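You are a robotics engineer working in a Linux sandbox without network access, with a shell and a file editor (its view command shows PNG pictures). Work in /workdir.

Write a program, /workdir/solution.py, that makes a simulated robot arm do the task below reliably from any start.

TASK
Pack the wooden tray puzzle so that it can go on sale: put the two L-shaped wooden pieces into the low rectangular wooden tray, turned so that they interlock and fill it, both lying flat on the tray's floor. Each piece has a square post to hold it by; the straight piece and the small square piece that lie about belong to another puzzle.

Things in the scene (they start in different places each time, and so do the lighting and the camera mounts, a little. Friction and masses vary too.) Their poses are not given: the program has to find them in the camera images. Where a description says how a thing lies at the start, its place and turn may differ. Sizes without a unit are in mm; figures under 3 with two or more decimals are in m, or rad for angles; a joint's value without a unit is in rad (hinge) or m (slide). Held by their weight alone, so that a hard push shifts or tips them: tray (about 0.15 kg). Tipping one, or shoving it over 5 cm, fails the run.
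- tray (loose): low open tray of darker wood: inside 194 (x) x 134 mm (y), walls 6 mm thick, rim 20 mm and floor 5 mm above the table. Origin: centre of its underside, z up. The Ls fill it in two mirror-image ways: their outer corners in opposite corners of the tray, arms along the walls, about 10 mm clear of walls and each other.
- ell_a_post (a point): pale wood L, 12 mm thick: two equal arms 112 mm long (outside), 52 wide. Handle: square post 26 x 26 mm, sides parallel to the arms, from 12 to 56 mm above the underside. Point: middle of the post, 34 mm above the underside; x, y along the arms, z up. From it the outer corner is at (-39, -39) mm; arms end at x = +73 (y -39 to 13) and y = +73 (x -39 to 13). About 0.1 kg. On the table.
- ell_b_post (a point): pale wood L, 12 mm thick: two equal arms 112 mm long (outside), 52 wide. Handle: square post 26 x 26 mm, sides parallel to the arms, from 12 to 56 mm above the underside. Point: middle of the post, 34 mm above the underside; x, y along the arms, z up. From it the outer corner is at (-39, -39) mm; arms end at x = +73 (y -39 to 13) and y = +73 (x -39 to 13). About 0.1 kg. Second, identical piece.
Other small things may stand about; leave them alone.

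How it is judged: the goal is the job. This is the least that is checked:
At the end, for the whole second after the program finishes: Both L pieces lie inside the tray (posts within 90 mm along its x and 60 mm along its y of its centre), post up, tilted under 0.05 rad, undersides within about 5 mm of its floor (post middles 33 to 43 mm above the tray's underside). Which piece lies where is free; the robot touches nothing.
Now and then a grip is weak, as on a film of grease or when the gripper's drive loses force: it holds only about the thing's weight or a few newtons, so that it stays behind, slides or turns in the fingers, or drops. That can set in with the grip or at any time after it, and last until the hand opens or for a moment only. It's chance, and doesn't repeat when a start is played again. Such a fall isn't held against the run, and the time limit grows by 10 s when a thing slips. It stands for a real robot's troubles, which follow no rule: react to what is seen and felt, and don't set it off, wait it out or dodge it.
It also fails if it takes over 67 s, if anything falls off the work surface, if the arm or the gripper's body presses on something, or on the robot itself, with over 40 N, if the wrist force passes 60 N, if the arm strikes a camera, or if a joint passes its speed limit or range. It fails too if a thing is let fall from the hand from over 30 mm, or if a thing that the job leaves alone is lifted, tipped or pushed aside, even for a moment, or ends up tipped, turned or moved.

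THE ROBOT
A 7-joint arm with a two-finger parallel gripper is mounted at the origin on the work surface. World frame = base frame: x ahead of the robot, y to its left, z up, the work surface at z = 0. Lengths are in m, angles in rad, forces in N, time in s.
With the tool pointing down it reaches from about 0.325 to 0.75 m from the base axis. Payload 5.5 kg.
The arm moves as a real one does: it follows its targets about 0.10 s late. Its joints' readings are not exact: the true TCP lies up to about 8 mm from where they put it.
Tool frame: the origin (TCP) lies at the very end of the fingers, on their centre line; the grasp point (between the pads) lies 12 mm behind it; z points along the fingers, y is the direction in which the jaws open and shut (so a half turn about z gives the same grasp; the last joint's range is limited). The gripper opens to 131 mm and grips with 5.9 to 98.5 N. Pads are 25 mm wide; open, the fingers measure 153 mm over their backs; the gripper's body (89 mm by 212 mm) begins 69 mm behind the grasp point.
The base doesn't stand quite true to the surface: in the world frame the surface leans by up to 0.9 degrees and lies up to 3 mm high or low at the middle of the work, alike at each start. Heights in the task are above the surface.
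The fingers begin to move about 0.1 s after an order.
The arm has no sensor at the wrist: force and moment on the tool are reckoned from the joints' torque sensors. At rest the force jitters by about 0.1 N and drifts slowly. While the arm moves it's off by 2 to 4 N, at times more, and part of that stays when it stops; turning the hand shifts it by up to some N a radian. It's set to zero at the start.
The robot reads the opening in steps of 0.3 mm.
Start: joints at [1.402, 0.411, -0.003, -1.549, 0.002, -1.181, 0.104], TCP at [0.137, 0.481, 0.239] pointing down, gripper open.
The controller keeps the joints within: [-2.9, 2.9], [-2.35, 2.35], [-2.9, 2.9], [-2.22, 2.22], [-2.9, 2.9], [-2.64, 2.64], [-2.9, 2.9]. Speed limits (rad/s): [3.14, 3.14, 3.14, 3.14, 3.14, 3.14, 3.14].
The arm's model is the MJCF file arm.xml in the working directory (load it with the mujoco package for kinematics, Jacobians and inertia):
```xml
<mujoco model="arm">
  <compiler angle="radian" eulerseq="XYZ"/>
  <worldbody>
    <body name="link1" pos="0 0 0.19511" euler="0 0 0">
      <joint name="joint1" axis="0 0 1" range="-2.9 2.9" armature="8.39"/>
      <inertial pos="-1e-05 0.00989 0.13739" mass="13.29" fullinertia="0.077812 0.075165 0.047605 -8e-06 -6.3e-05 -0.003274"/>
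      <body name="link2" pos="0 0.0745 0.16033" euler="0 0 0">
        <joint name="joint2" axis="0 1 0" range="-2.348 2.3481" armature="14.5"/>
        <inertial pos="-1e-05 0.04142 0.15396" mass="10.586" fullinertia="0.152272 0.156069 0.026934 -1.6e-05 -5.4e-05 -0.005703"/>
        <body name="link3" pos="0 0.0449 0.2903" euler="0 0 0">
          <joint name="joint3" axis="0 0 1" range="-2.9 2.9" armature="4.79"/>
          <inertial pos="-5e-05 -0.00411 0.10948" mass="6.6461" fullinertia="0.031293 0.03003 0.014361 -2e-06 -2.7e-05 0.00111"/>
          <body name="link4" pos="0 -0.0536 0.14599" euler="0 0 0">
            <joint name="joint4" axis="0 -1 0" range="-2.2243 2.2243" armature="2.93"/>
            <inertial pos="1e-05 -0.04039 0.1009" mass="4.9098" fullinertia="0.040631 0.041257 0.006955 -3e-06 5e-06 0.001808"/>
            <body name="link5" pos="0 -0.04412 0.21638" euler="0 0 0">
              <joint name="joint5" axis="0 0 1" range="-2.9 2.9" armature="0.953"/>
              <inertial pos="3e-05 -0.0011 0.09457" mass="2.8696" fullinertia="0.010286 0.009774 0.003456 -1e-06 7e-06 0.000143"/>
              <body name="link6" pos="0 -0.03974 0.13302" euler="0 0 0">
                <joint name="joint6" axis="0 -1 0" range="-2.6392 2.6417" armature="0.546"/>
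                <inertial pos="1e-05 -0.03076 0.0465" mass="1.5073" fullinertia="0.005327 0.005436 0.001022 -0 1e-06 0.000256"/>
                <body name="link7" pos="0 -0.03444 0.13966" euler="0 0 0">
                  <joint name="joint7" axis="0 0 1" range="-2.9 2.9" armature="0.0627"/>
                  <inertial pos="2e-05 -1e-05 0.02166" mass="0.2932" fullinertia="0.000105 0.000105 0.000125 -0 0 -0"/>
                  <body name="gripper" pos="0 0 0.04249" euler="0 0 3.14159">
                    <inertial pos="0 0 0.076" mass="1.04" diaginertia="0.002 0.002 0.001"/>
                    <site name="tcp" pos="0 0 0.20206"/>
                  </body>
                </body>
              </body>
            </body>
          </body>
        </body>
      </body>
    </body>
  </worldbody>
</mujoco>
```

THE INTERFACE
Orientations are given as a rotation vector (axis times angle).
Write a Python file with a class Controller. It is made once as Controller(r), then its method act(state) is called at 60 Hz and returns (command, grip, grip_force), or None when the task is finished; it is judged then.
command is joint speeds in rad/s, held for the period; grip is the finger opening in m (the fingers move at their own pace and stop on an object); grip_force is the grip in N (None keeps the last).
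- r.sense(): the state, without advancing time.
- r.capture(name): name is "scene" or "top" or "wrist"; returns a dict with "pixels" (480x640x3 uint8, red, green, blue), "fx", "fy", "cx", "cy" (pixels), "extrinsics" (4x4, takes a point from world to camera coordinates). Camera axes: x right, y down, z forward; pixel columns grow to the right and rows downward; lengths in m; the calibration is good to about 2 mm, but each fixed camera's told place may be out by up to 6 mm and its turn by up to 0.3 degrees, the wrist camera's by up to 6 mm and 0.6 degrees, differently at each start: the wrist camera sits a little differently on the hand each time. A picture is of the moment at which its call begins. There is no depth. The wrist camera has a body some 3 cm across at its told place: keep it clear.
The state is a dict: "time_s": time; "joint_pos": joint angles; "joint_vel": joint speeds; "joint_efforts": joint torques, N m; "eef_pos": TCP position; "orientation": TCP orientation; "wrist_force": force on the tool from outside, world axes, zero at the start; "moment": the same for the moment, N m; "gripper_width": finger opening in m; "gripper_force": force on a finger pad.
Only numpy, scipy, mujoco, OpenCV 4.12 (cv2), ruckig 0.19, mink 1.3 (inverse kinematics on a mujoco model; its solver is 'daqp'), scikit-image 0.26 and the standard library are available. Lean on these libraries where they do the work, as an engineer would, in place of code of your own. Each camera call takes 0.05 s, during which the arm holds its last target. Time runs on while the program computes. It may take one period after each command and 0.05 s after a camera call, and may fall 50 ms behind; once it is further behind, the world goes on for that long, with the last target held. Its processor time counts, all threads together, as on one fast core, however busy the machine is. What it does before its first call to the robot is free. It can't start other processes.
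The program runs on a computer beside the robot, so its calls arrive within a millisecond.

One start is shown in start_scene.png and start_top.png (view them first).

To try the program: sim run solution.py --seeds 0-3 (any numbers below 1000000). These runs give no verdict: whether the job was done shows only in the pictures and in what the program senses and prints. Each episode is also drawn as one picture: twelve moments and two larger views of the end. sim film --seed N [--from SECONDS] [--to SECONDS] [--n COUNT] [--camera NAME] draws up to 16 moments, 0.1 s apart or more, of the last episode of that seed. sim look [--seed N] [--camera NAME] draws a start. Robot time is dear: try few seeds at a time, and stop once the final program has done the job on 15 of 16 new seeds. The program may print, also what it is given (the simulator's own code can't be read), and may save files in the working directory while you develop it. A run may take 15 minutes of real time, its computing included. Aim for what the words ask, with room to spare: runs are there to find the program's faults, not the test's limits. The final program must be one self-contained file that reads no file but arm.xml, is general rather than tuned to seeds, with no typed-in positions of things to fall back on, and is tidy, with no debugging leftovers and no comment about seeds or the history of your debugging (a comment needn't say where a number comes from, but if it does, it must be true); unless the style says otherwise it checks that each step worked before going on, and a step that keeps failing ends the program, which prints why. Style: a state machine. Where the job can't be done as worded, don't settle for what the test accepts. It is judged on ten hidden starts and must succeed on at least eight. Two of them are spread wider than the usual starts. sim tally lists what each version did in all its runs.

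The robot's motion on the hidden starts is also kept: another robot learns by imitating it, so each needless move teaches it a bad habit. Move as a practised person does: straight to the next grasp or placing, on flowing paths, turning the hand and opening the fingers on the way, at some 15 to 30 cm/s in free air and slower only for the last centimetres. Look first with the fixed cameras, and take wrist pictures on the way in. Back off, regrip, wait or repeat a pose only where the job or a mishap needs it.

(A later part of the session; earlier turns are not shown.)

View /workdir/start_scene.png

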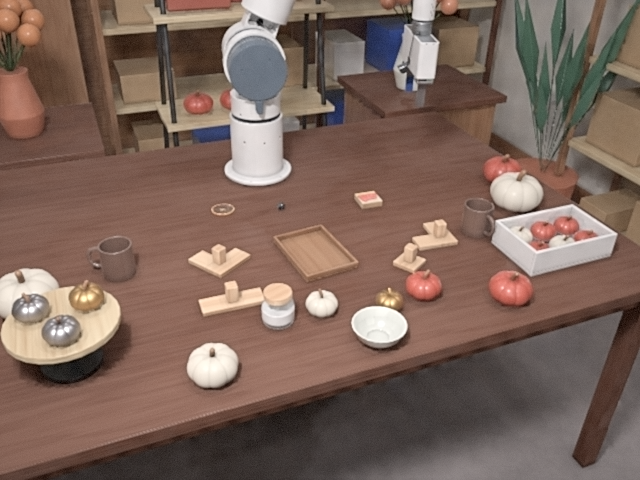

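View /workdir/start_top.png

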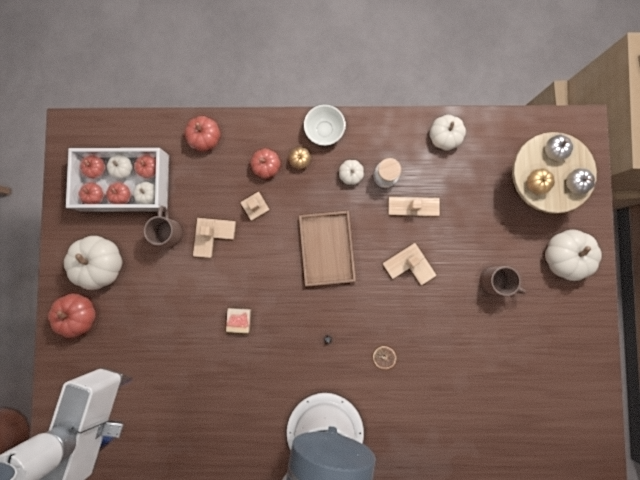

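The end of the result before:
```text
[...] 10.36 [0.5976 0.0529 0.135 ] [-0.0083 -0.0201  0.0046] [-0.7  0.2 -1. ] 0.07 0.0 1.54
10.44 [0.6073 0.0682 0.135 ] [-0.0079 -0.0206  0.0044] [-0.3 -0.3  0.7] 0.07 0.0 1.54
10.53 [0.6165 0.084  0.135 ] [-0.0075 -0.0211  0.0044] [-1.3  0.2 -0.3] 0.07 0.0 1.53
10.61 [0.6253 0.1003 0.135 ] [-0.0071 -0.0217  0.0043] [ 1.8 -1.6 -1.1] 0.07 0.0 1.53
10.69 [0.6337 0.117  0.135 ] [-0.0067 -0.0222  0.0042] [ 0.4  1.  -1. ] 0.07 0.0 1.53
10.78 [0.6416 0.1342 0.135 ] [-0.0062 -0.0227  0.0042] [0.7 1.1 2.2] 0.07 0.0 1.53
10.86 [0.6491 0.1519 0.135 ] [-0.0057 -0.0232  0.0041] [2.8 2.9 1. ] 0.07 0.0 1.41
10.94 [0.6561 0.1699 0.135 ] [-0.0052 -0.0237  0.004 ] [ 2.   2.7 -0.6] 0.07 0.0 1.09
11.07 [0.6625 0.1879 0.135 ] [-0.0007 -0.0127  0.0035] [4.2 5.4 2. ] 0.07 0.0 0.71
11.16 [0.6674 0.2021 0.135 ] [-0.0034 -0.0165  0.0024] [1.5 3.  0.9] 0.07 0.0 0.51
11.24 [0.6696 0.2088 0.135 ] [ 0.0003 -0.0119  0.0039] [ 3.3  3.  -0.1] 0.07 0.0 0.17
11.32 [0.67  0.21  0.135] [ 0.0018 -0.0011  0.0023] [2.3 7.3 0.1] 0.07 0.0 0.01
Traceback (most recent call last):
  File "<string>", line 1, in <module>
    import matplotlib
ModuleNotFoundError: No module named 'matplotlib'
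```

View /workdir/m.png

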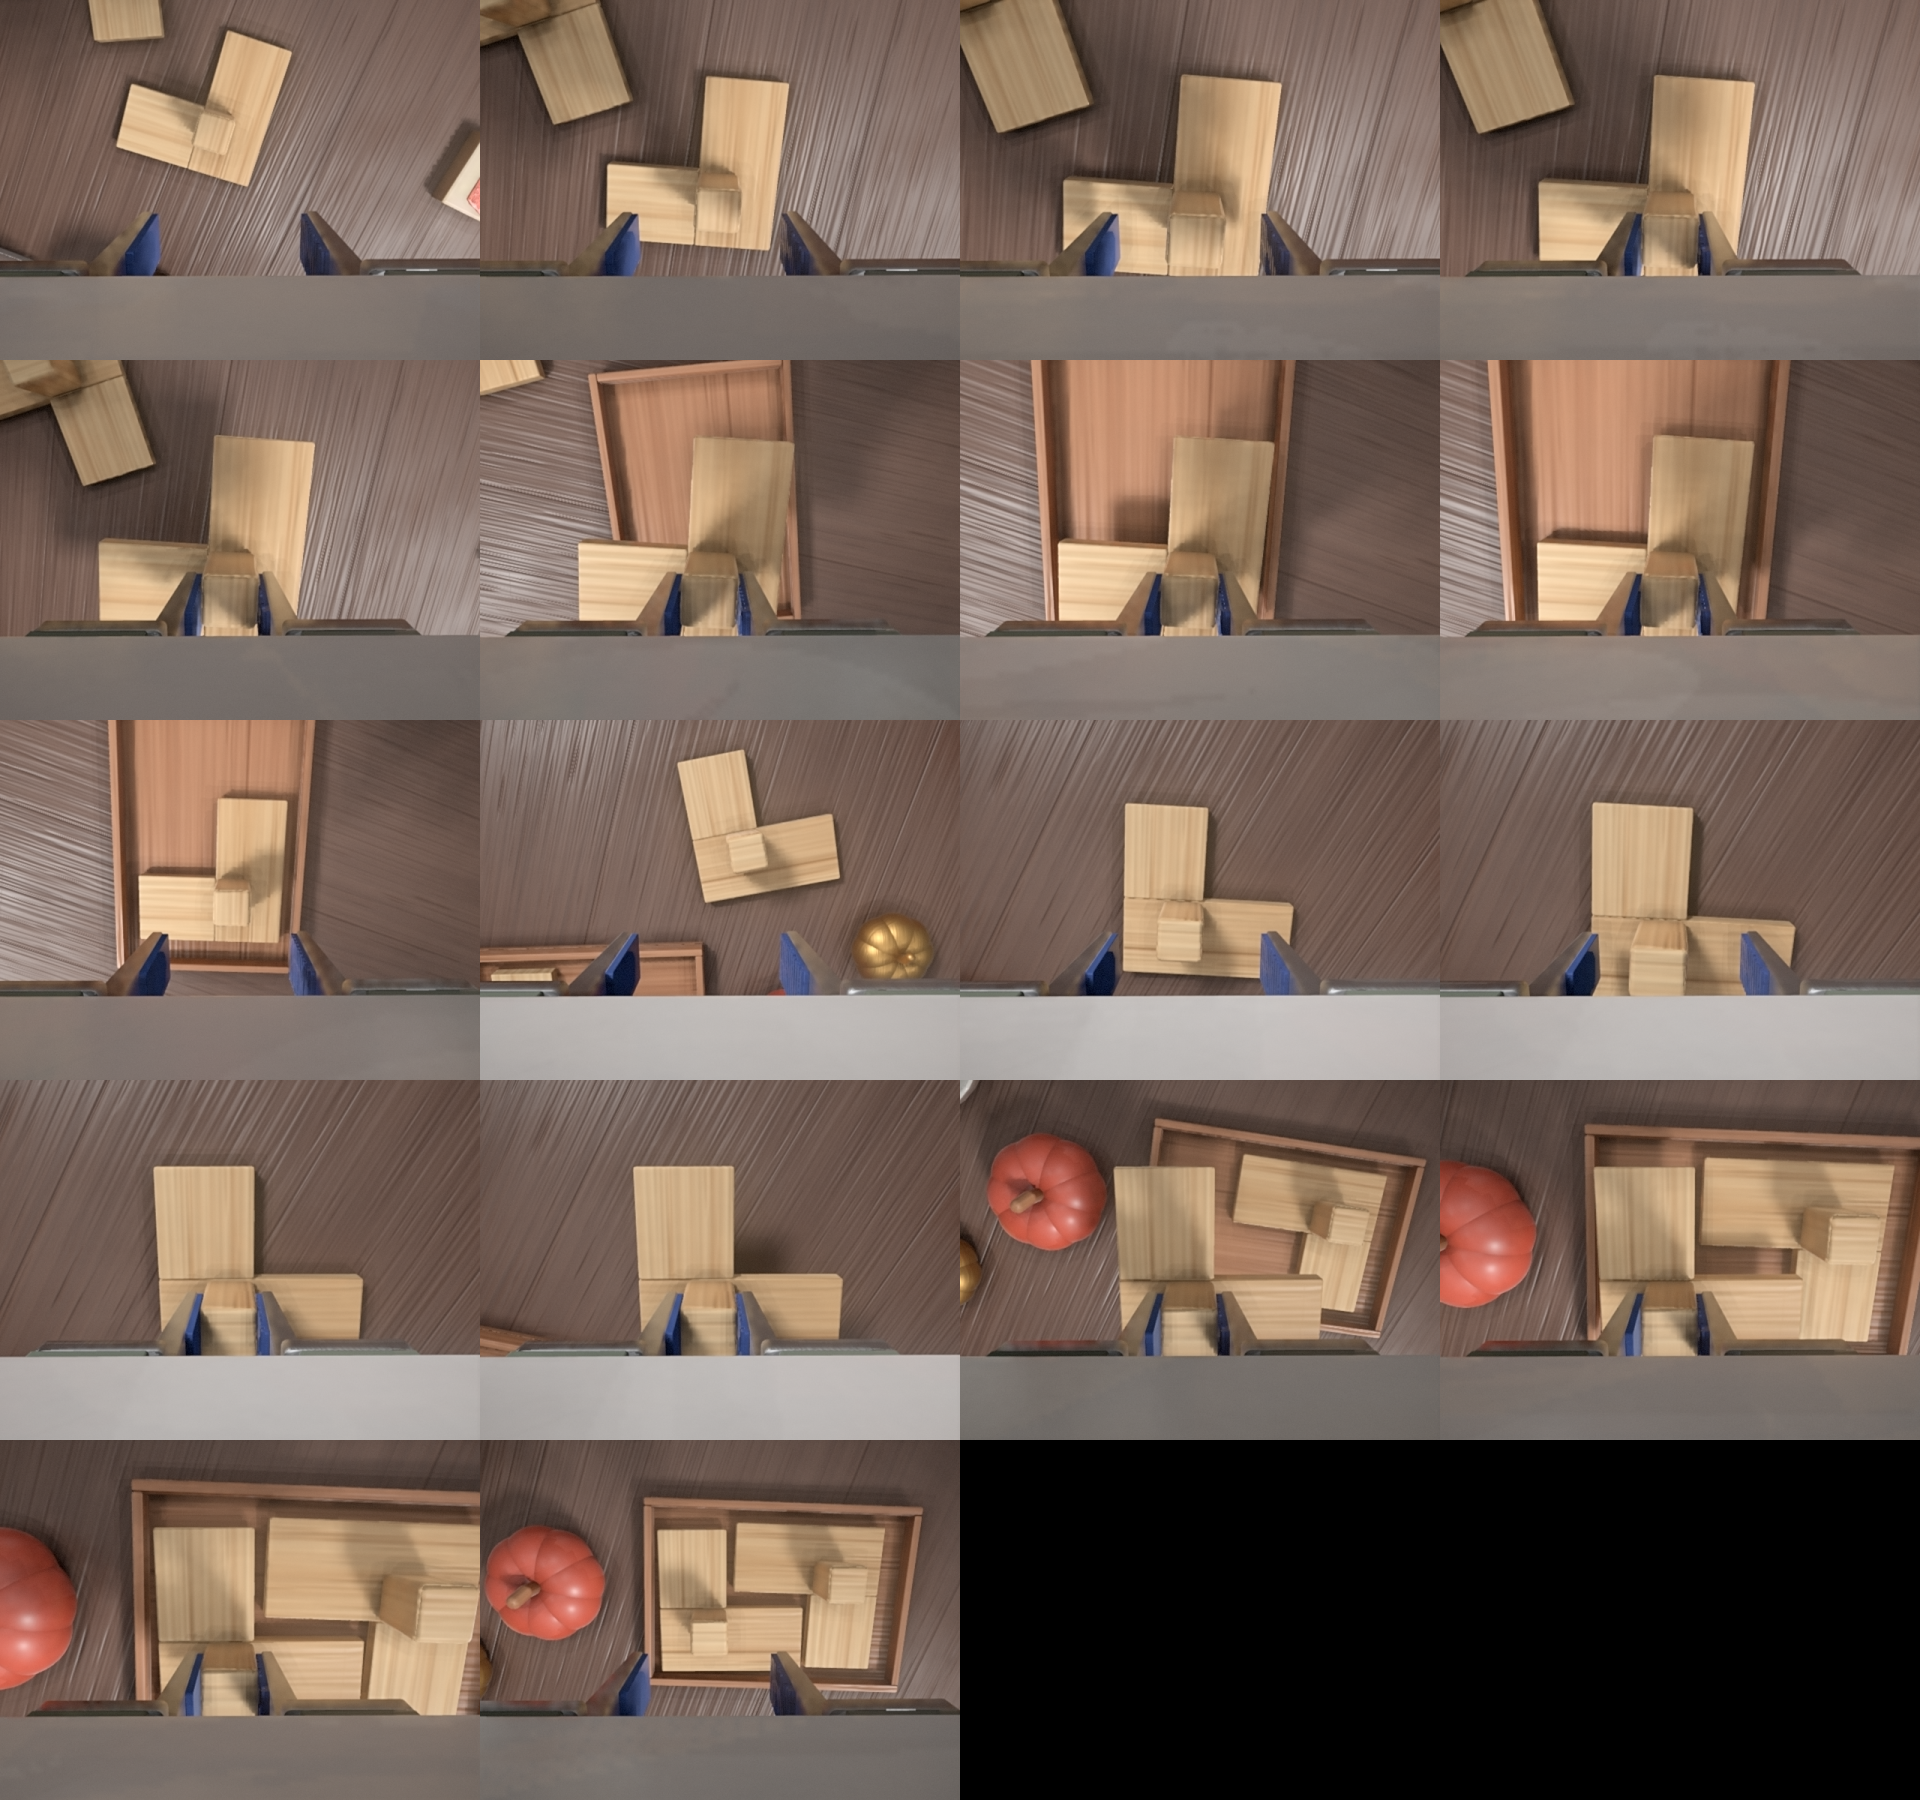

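```bash
cd /workdir; python - <<'E'
import pickle,numpy as np
np.set_printoptions(precision=2,suppress=True,linewidth=200)
for h in (1874910449,1962793273):
  d=pickle.load(open(f'/workdir/data/r_{h}.pkl','rb'))
  t=np.array([x[0]['time_s'] for x in d['ticks']]);qc=np.array([x[1] for x in d['ticks']]);qm=np.array([x[0]['joint_pos'] for x in d['ticks']])
  for lag in (.1,.11,.12,.13,.14):
    qd=np.array([np.interp(t-lag,t+1/60,qc[:,j]) for j in range(7)]).T
    print(lag,((qm-qd).std(0)*1e3))
  qd=np.array([np.interp(t-.11,t+1/60,qc[:,j]) for j in range(7)]).T
  for i in range(0,len(t),28): print(f'{t[i]:.2f}',(qm-qd)[i]*1e3,qc[i],d['ticks'][i][0]['joint_vel'].round(1))
E
```

```text
0.1 [1.67 2.21 0.63 2.78 0.74 3.01 9.95]
0.11 [ 3.44  2.55  0.63  3.28  0.74  4.19 18.15]
0.12 [ 5.28  3.52  0.63  4.57  0.74  5.79 26.56]
0.13 [ 7.13  4.74  0.63  6.16  0.73  7.53 35.03]
0.14 [ 8.99  6.06  0.63  7.86  0.73  9.31 43.5 ]
0.00 [ -1.25   5.67  -0.04   9.07   1.78 -10.18  -1.96] [ 1.4   0.41 -0.   -1.56  0.   -1.17  0.11] [-0. -0.  0.  0.  0.  0.  0.]
0.94 [-5.24 -1.09 -0.21  4.73  0.6   8.49 26.41] [ 1.28  0.51 -0.   -1.6   0.   -1.03  0.38] [-0.4  0.4  0.  -0.1  0.   0.4  1. ]
1.41 [-9.16 -1.21 -0.36  5.87  0.32  1.07 26.62] [ 1.03  0.63 -0.   -1.52  0.   -1.    0.97] [-0.5  0.1 -0.   0.3 -0.  -0.1  1.3]
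1.88 [-9.02 -1.52 -0.38  6.14  0.46  0.99 26.58] [ 0.79  0.7  -0.   -1.38  0.   -1.06  1.57] [-0.5  0.2  0.   0.3 -0.  -0.1  1.3]
2.39 [-2.3  -2.65  0.39  1.41  0.42  3.05  7.05] [ 0.61  0.76 -0.   -1.27  0.   -1.12  1.99] [-0.1  0.1  0.   0.1  0.  -0.1  0.5]
2.86 [ 1.32  1.01 -1.    8.15 -1.21  7.98 -0.09] [ 0.6   0.79 -0.   -1.3   0.   -1.05  2.  ] [ 0.   0.2 -0.  -0.1 -0.   0.3  0. ]
3.38 [ 1.15  2.82 -0.56  8.22 -1.    3.42 -0.02] [ 0.6   0.89 -0.   -1.35  0.   -0.91  2.  ] [ 0.   0.2  0.  -0.1  0.   0.2  0. ]
3.89 [ 0.14  0.83 -0.83  7.23 -1.12 -0.26  0.01] [ 0.6   0.89 -0.   -1.35  0.   -0.9   2.  ] [-0. -0. -0. -0. -0.  0.  0.]
4.41 [ 0.13  0.67 -0.96  6.9  -1.67  0.02 -0.09] [ 0.6   0.89 -0.   -1.35  0.   -0.91  2.  ] [ 0.  0.  0.  0. -0. -0.  0.]
4.88 [ 0.15 -5.64 -1.1   5.63 -1.48 -7.33 -0.05] [ 0.6   0.79 -0.   -1.3   0.   -1.05  2.  ] [ 0.  -0.3 -0.   0.1  0.  -0.4 -0. ]
5.39 [ -5.37  -2.59  -0.7    5.91  -1.1   -1.29 -39.68] [ 0.51  0.73  0.   -1.34 -0.   -1.07  1.63] [-0.4 -0.1 -0.  -0.2  0.   0.1 -1.5]
5.86 [-11.67  -2.45  -1.74   6.38  -1.19  -1.65 -47.73] [ 0.26  0.68  0.   -1.44 -0.   -1.02  0.55] [-0.5 -0.1 -0.  -0.2 -0.   0.1 -2.3]
6.38 [-5.25 -1.89 -3.16  8.72 -1.41 -3.81  6.44] [ 0.08  0.63  0.   -1.53 -0.   -0.98 -0.26] [-0.1 -0.1 -0.  -0.1 -0.   0.  -0.5]
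6.84 [-0.53 -1.57 -1.39  6.4  -1.16  6.4   1.27] [ 0.07  0.71  0.   -1.6  -0.   -0.83 -0.28] [ 0.   0.3  0.  -0.1  0.   0.4 -0. ]
7.36 [-0.83 -0.94 -1.44  6.92 -1.4   1.21  0.19] [ 0.07  0.73  0.   -1.6  -0.   -0.8  -0.28] [ 0.   0.1  0.  -0.   0.   0.1 -0. ]
7.83 [-0.95  1.13 -1.35  6.53 -1.52  1.44  0.03] [ 0.07  0.76  0.   -1.61 -0.   -0.77 -0.28] [-0.   0.   0.  -0.  -0.   0.1  0. ]
8.29 [ 0.98 -6.07 -2.46 10.09 -1.99 -9.35 -0.09] [ 0.07  0.77  0.   -1.61 -0.   -0.76 -0.28] [-0.  0. -0. -0. -0. -0.  0.]
8.81 [ 0.48  2.72 -1.28  6.27 -1.73  1.34  0.05] [ 0.07  0.76  0.   -1.61 -0.   -0.76 -0.28] [ 0. -0. -0.  0. -0.  0.  0.]
9.28 [ 0.43 -3.94 -1.21  4.48 -1.53 -9.96  0.06] [ 0.07  0.7   0.   -1.59 -0.   -0.85 -0.28] [ 0.  -0.3 -0.   0.1 -0.  -0.4 -0. ]
9.89 [ 0.48 -1.22 -1.64  3.44 -1.41  1.27 -0.13] [ 0.07  0.62  0.   -1.54 -0.   -0.99 -0.28] [ 0. -0. -0.  0. -0. -0. -0.]
10.36 [  4.43   1.78  -1.69  17.44  -1.21  -5.35 -36.18] [ 0.18  0.72  0.   -1.33 -0.   -1.08 -0.72] [ 0.3  0.3 -0.   0.5 -0.  -0.2 -1.4]
10.82 [  4.75   3.78  -1.84  19.32  -0.8   -6.75 -33.04] [ 0.3   0.86  0.   -1.06 -0.   -1.22 -1.43] [ 0.3  0.3 -0.   0.6 -0.  -0.3 -1.5]
11.34 [ 2.65  0.78 -0.73  7.12 -0.25  0.67  1.03] [ 0.38  0.97  0.   -0.84 -0.   -1.33 -1.72] [ 0.1  0.1 -0.   0.2 -0.  -0.1 -0.1]
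11.81 [ 0.67  2.99 -1.05  4.72 -0.83  6.9  -0.12] [ 0.38  1.03  0.   -0.9  -0.   -1.21 -1.72] [-0.   0.2 -0.  -0.2 -0.   0.4  0. ]
12.32 [ 0.05  1.33 -0.84  6.77 -1.1  -1.33 -0.06] [ 0.38  1.08  0.   -0.93 -0.   -1.13 -1.72] [-0. -0. -0.  0. -0.  0.  0.]
12.84 [ 0.23  0.59 -0.83  7.17 -1.24  0.25  0.05] [ 0.38  1.08  0.   -0.93 -0.   -1.13 -1.72] [ 0. -0.  0. -0.  0. -0.  0.]
13.36 [ 0.12  1.55 -0.62  6.6  -1.28  1.39  0.05] [ 0.38  1.06  0.   -0.93 -0.   -1.15 -1.72] [-0.  -0.   0.  -0.   0.  -0.1 -0. ]
13.88 [ 0.24 -1.13 -1.05  2.94 -1.34  5.78  0.  ] [ 0.38  0.98  0.   -0.85 -0.   -1.31 -1.71] [-0.  -0.1  0.   0.1  0.  -0.2  0. ]
14.34 [-1.11 -1.91 -0.74  6.46 -1.34 -1.71 37.4 ] [ 0.33  0.93 -0.   -0.94  0.   -1.27 -1.22] [-0.1 -0.1 -0.  -0.2 -0.   0.1  1.6]
14.81 [-1.12 -2.15 -0.5   6.91 -1.6  -1.9  34.49] [ 0.29  0.89 -0.   -1.03  0.   -1.23 -0.42] [-0.1 -0.1 -0.  -0.2  0.   0.1  1.7]
15.28 [-1.09 -2.36 -0.38  7.25 -1.78 -2.05 34.45] [ 0.24  0.85 -0.   -1.1   0.   -1.19  0.37] [-0.1 -0.1 -0.  -0.2  0.   0.1  1.7]
15.74 [-1.09 -2.58 -0.35  7.56 -1.88 -2.16 33.63] [ 0.2   0.81 -0.   -1.18  0.   -1.15  1.16] [-0.1 -0.1 -0.  -0.2 -0.   0.1  1.7]
16.26 [-0.08 -0.96 -0.92  7.05 -2.    3.32 -2.53] [ 0.17  0.8  -0.   -1.25  0.   -1.09  1.39] [-0.   0.   0.  -0.2  0.   0.2  0. ]
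16.77 [ 0.4  -2.35 -0.49  7.49 -1.66 -1.45 -0.27] [ 0.17  0.87 -0.   -1.29  0.   -0.98  1.39] [ 0.  0. -0.  0. -0.  0.  0.]
17.24 [ 0.36  0.81 -0.74  6.51 -1.62  1.25 -0.03] [ 0.17  0.89 -0.   -1.3   0.   -0.96  1.39] [-0.   0.  -0.  -0.  -0.   0.1 -0. ]
17.71 [-0.04  0.97 -1.56  6.49 -1.56  1.31  0.01] [ 0.17  0.91 -0.   -1.3   0.   -0.93  1.39] [-0.   0.   0.  -0.   0.   0.1 -0. ]
18.23 [ 0.49 -0.44 -2.55  9.12 -1.89 -1.1   0.11] [ 0.17  0.91 -0.   -1.3   0.   -0.93  1.39] [-0.  0.  0.  0.  0. -0. -0.]
18.69 [-0.02  2.66 -1.56  5.43 -1.44  1.4  -0.01] [ 0.17  0.91 -0.   -1.3   0.   -0.93  1.39] [-0.  0.  0. -0.  0. -0. -0.]
19.16 [ 0.02 -5.53 -1.85  7.49 -1.51 -8.66 -0.05] [ 0.17  0.82 -0.   -1.26  0.   -1.06  1.39] [ 0.  -0.3  0.   0.1  0.  -0.4 -0. ]
0.1 [2.08 2.69 0.9  2.42 0.75 3.23 4.78]
0.11 [4.34 3.73 0.9  3.26 0.75 4.76 8.7 ]
0.12 [ 6.84  5.27  0.9   5.07  0.75  6.7  12.79]
0.13 [ 9.38  7.    0.9   7.15  0.75  8.77 16.92]
0.14 [11.94  8.79  0.9   9.31  0.75 10.87 21.05]
0.00 [ -1.25   5.67  -0.04   9.06   1.79 -10.18  -1.97] [ 1.4   0.41 -0.   -1.56  0.   -1.17  0.11] [-0.  0. -0. -0.  0. -0. -0.]
0.93 [-6.99  1.32 -0.16  6.64  0.19  7.91 15.89] [ 1.27  0.52 -0.   -1.58  0.   -1.04  0.28] [-0.5  0.4  0.   0.   0.   0.4  0.6]
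1.40 [-10.72   1.54  -0.43   7.89   0.03   0.01  15.37] [ 1.    0.66 -0.   -1.45  0.   -1.03  0.62] [-0.6  0.2 -0.   0.4  0.  -0.2  0.7]
1.87 [-10.55   1.66  -0.45   8.71   0.22  -0.07  15.38] [ 0.74  0.76 -0.   -1.25  0.   -1.12  0.97] [-0.6  0.2 -0.   0.4 -0.  -0.2  0.7]
2.38 [-3.28 -0.83 -1.52  2.32 -0.87  2.64 -0.5 ] [ 0.61  0.82 -0.   -1.15  0.   -1.18  1.13] [-0.1  0.   0.   0.1  0.  -0.   0.1]
2.85 [-0.1   4.4  -0.81  5.71 -1.2   7.72 -0.02] [ 0.61  0.88 -0.   -1.2   0.   -1.06  1.13] [ 0.   0.2  0.  -0.2 -0.   0.4 -0. ]
3.37 [ 0.01  1.73 -0.6   6.81 -1.12 -1.34  0.01] [ 0.61  0.94 -0.   -1.23  0.   -0.97  1.13] [-0.  0. -0.  0. -0.  0. -0.]
3.88 [ 0.14  0.66 -0.88  7.5  -1.14 -0.05 -0.11] [ 0.61  0.94 -0.   -1.23  0.   -0.97  1.14] [ 0. -0. -0. -0. -0.  0. -0.]
4.40 [ 0.15  1.08 -0.83  6.6  -1.17  1.3   0.  ] [ 0.61  0.93 -0.   -1.23  0.   -0.99  1.14] [-0. -0.  0. -0.  0. -0.  0.]
4.92 [ 0.32 -1.62 -1.36  2.54 -1.68  5.29 -0.03] [ 0.61  0.83 -0.   -1.16  0.   -1.15  1.13] [-0.  -0.1  0.   0.1 -0.  -0.2 -0. ]
5.38 [ -8.23  -6.    -0.96  -3.73  -1.61   3.96 -19.99] [ 0.45  0.72 -0.   -1.36  0.   -1.06  0.86] [-0.5 -0.3 -0.  -0.6 -0.   0.3 -0.9]
5.85 [-10.72  -7.75  -1.58  -0.97  -1.82   1.86 -18.08] [ 0.21  0.57 -0.   -1.64  0.   -0.93  0.42] [-0.5 -0.3  0.  -0.6 -0.   0.3 -0.9]
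6.32 [-10.38  -8.91  -1.92   0.82  -1.92   0.82 -17.78] [-0.03  0.43 -0.   -1.89  0.   -0.82 -0.  ] [-0.5 -0.3 -0.  -0.5 -0.   0.2 -0.9]
6.83 [-0.3  -4.43 -1.84 10.61 -1.85 -1.77  1.43] [-0.17  0.36 -0.   -2.02  0.   -0.76 -0.25] [-0.1 -0.  -0.  -0.1 -0.   0.1 -0.2]
7.30 [ 1.17 -0.13 -1.63  7.5  -2.02  4.13  0.46] [-0.17  0.49 -0.   -2.09  0.   -0.56 -0.25] [-0.   0.3  0.  -0.1  0.   0.3 -0. ]
7.82 [ 0.14  0.53 -1.75  6.65 -2.14  1.86  0.07] [-0.17  0.51 -0.   -2.09  0.   -0.53 -0.25] [-0.   0.1  0.  -0.  -0.   0.1 -0. ]
8.28 [ 0.57  0.39 -1.92  8.45 -2.37 -0.03 -0.26] [-0.17  0.52 -0.   -2.09  0.   -0.53 -0.25] [ 0. -0.  0.  0. -0. -0. -0.]
8.80 [ 0.01  3.05 -1.85  6.17 -2.18  1.47  0.01] [-0.17  0.52 -0.   -2.09  0.   -0.53 -0.25] [-0. -0. -0.  0. -0. -0.  0.]
9.27 [  0.02  -8.24  -1.99   5.6   -2.06 -13.88  -0.01] [-0.17  0.41 -0.   -2.05  0.   -0.68 -0.25] [-0.  -0.4 -0.   0.2 -0.  -0.6  0. ]
9.88 [-1.07 -2.35 -2.85  8.07 -1.13 -1.7  -7.05] [-0.15  0.36  0.   -1.99 -0.   -0.79 -0.3 ] [ 0.   0.  -0.   0.1 -0.  -0.1 -0.2]
10.35 [  6.31   1.27  -2.42  13.15  -0.91  -2.84 -11.73] [ 0.06  0.45  0.   -1.83 -0.   -0.86 -0.57] [ 0.5  0.2 -0.   0.3  0.  -0.1 -0.5]
10.82 [  6.85   2.25  -2.41  13.33  -0.7   -3.28 -11.67] [ 0.31  0.54  0.   -1.67 -0.   -0.93 -0.82] [ 0.5  0.2  0.   0.4 -0.  -0.2 -0.5]
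11.33 [-2.05  0.19 -0.6   6.34 -0.57  0.56  1.31] [ 0.41  0.61  0.   -1.56 -0.   -0.98 -0.99] [ 0.   0.1 -0.   0.1 -0.  -0.  -0.1]
11.80 [-1.2   5.76 -0.42  7.11 -0.75  7.95 -0.09] [ 0.41  0.7   0.   -1.61 -0.   -0.83 -0.99] [-0.   0.3  0.  -0.2 -0.   0.4  0. ]
12.32 [-0.22  1.13  0.05  7.56 -0.91 -1.34 -0.04] [ 0.41  0.76  0.   -1.63 -0.   -0.75 -0.99] [ 0. -0. -0.  0. -0.  0.  0.]
12.83 [ 0.1   0.85  0.06  6.8  -1.02  0.12 -0.  ] [ 0.41  0.76  0.   -1.63 -0.   -0.75 -0.99] [-0. -0.  0. -0.  0.  0.  0.]
13.35 [-0.11  1.15 -0.8   5.78 -0.96 -0.36  0.05] [ 0.41  0.74  0.   -1.63 -0.   -0.78 -0.99] [-0.  -0.1 -0.  -0.   0.  -0.2 -0. ]
13.87 [ 0.09 -1.24 -1.46  2.33 -0.87  3.73  0.02] [ 0.4   0.61  0.   -1.57 -0.   -0.96 -0.98] [-0.  -0.1  0.   0.1  0.  -0.3 -0. ]
14.33 [-6.12 -2.18 -1.43  6.21 -1.05 -1.74 19.06] [ 0.23  0.56 -0.   -1.66  0.   -0.92 -0.65] [-0.5 -0.1 -0.  -0.2 -0.   0.1  0.9]
14.80 [-6.83 -2.5  -1.61  6.52 -1.41 -1.92 17.66] [-0.01  0.51 -0.   -1.74  0.   -0.89 -0.21] [-0.5 -0.1 -0.  -0.2 -0.   0.1  0.9]
15.32 [ 2.56 -2.95 -2.75  5.22 -1.42 11.44 -0.93] [-0.04  0.56 -0.   -1.82  0.   -0.77 -0.13] [-0.   0.3  0.  -0.2  0.   0.4  0. ]
15.83 [ 1.04 -3.14 -2.66  7.83 -1.41  0.3  -0.18] [-0.04  0.62 -0.   -1.84  0.   -0.69 -0.13] [-0.  0. -0. -0. -0.  0.  0.]
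16.30 [ 0.29 -0.16 -3.29  7.05 -1.74 -0.35  0.01] [-0.04  0.64 -0.   -1.84  0.   -0.66 -0.13] [ 0.   0.  -0.   0.  -0.   0.1  0. ]
16.82 [ 0.18  5.83 -2.71  5.66 -1.33  3.37 -0.09] [-0.04  0.63 -0.   -1.84  0.   -0.66 -0.13] [-0. -0. -0.  0. -0. -0. -0.]
17.28 [ 0.06 -0.72 -1.17  5.15 -1.22 -2.8   0.24] [-0.04  0.62 -0.   -1.84  0.   -0.69 -0.13] [-0.  -0.1  0.  -0.   0.  -0.1  0. ]
17.75 [ 0.28 -7.2  -1.69  7.31 -1.14 -6.16  0.21] [-0.04  0.49 -0.   -1.77  0.   -0.88 -0.13] [ 0.  -0.2 -0.   0.1 -0.  -0.3 -0. ]
```

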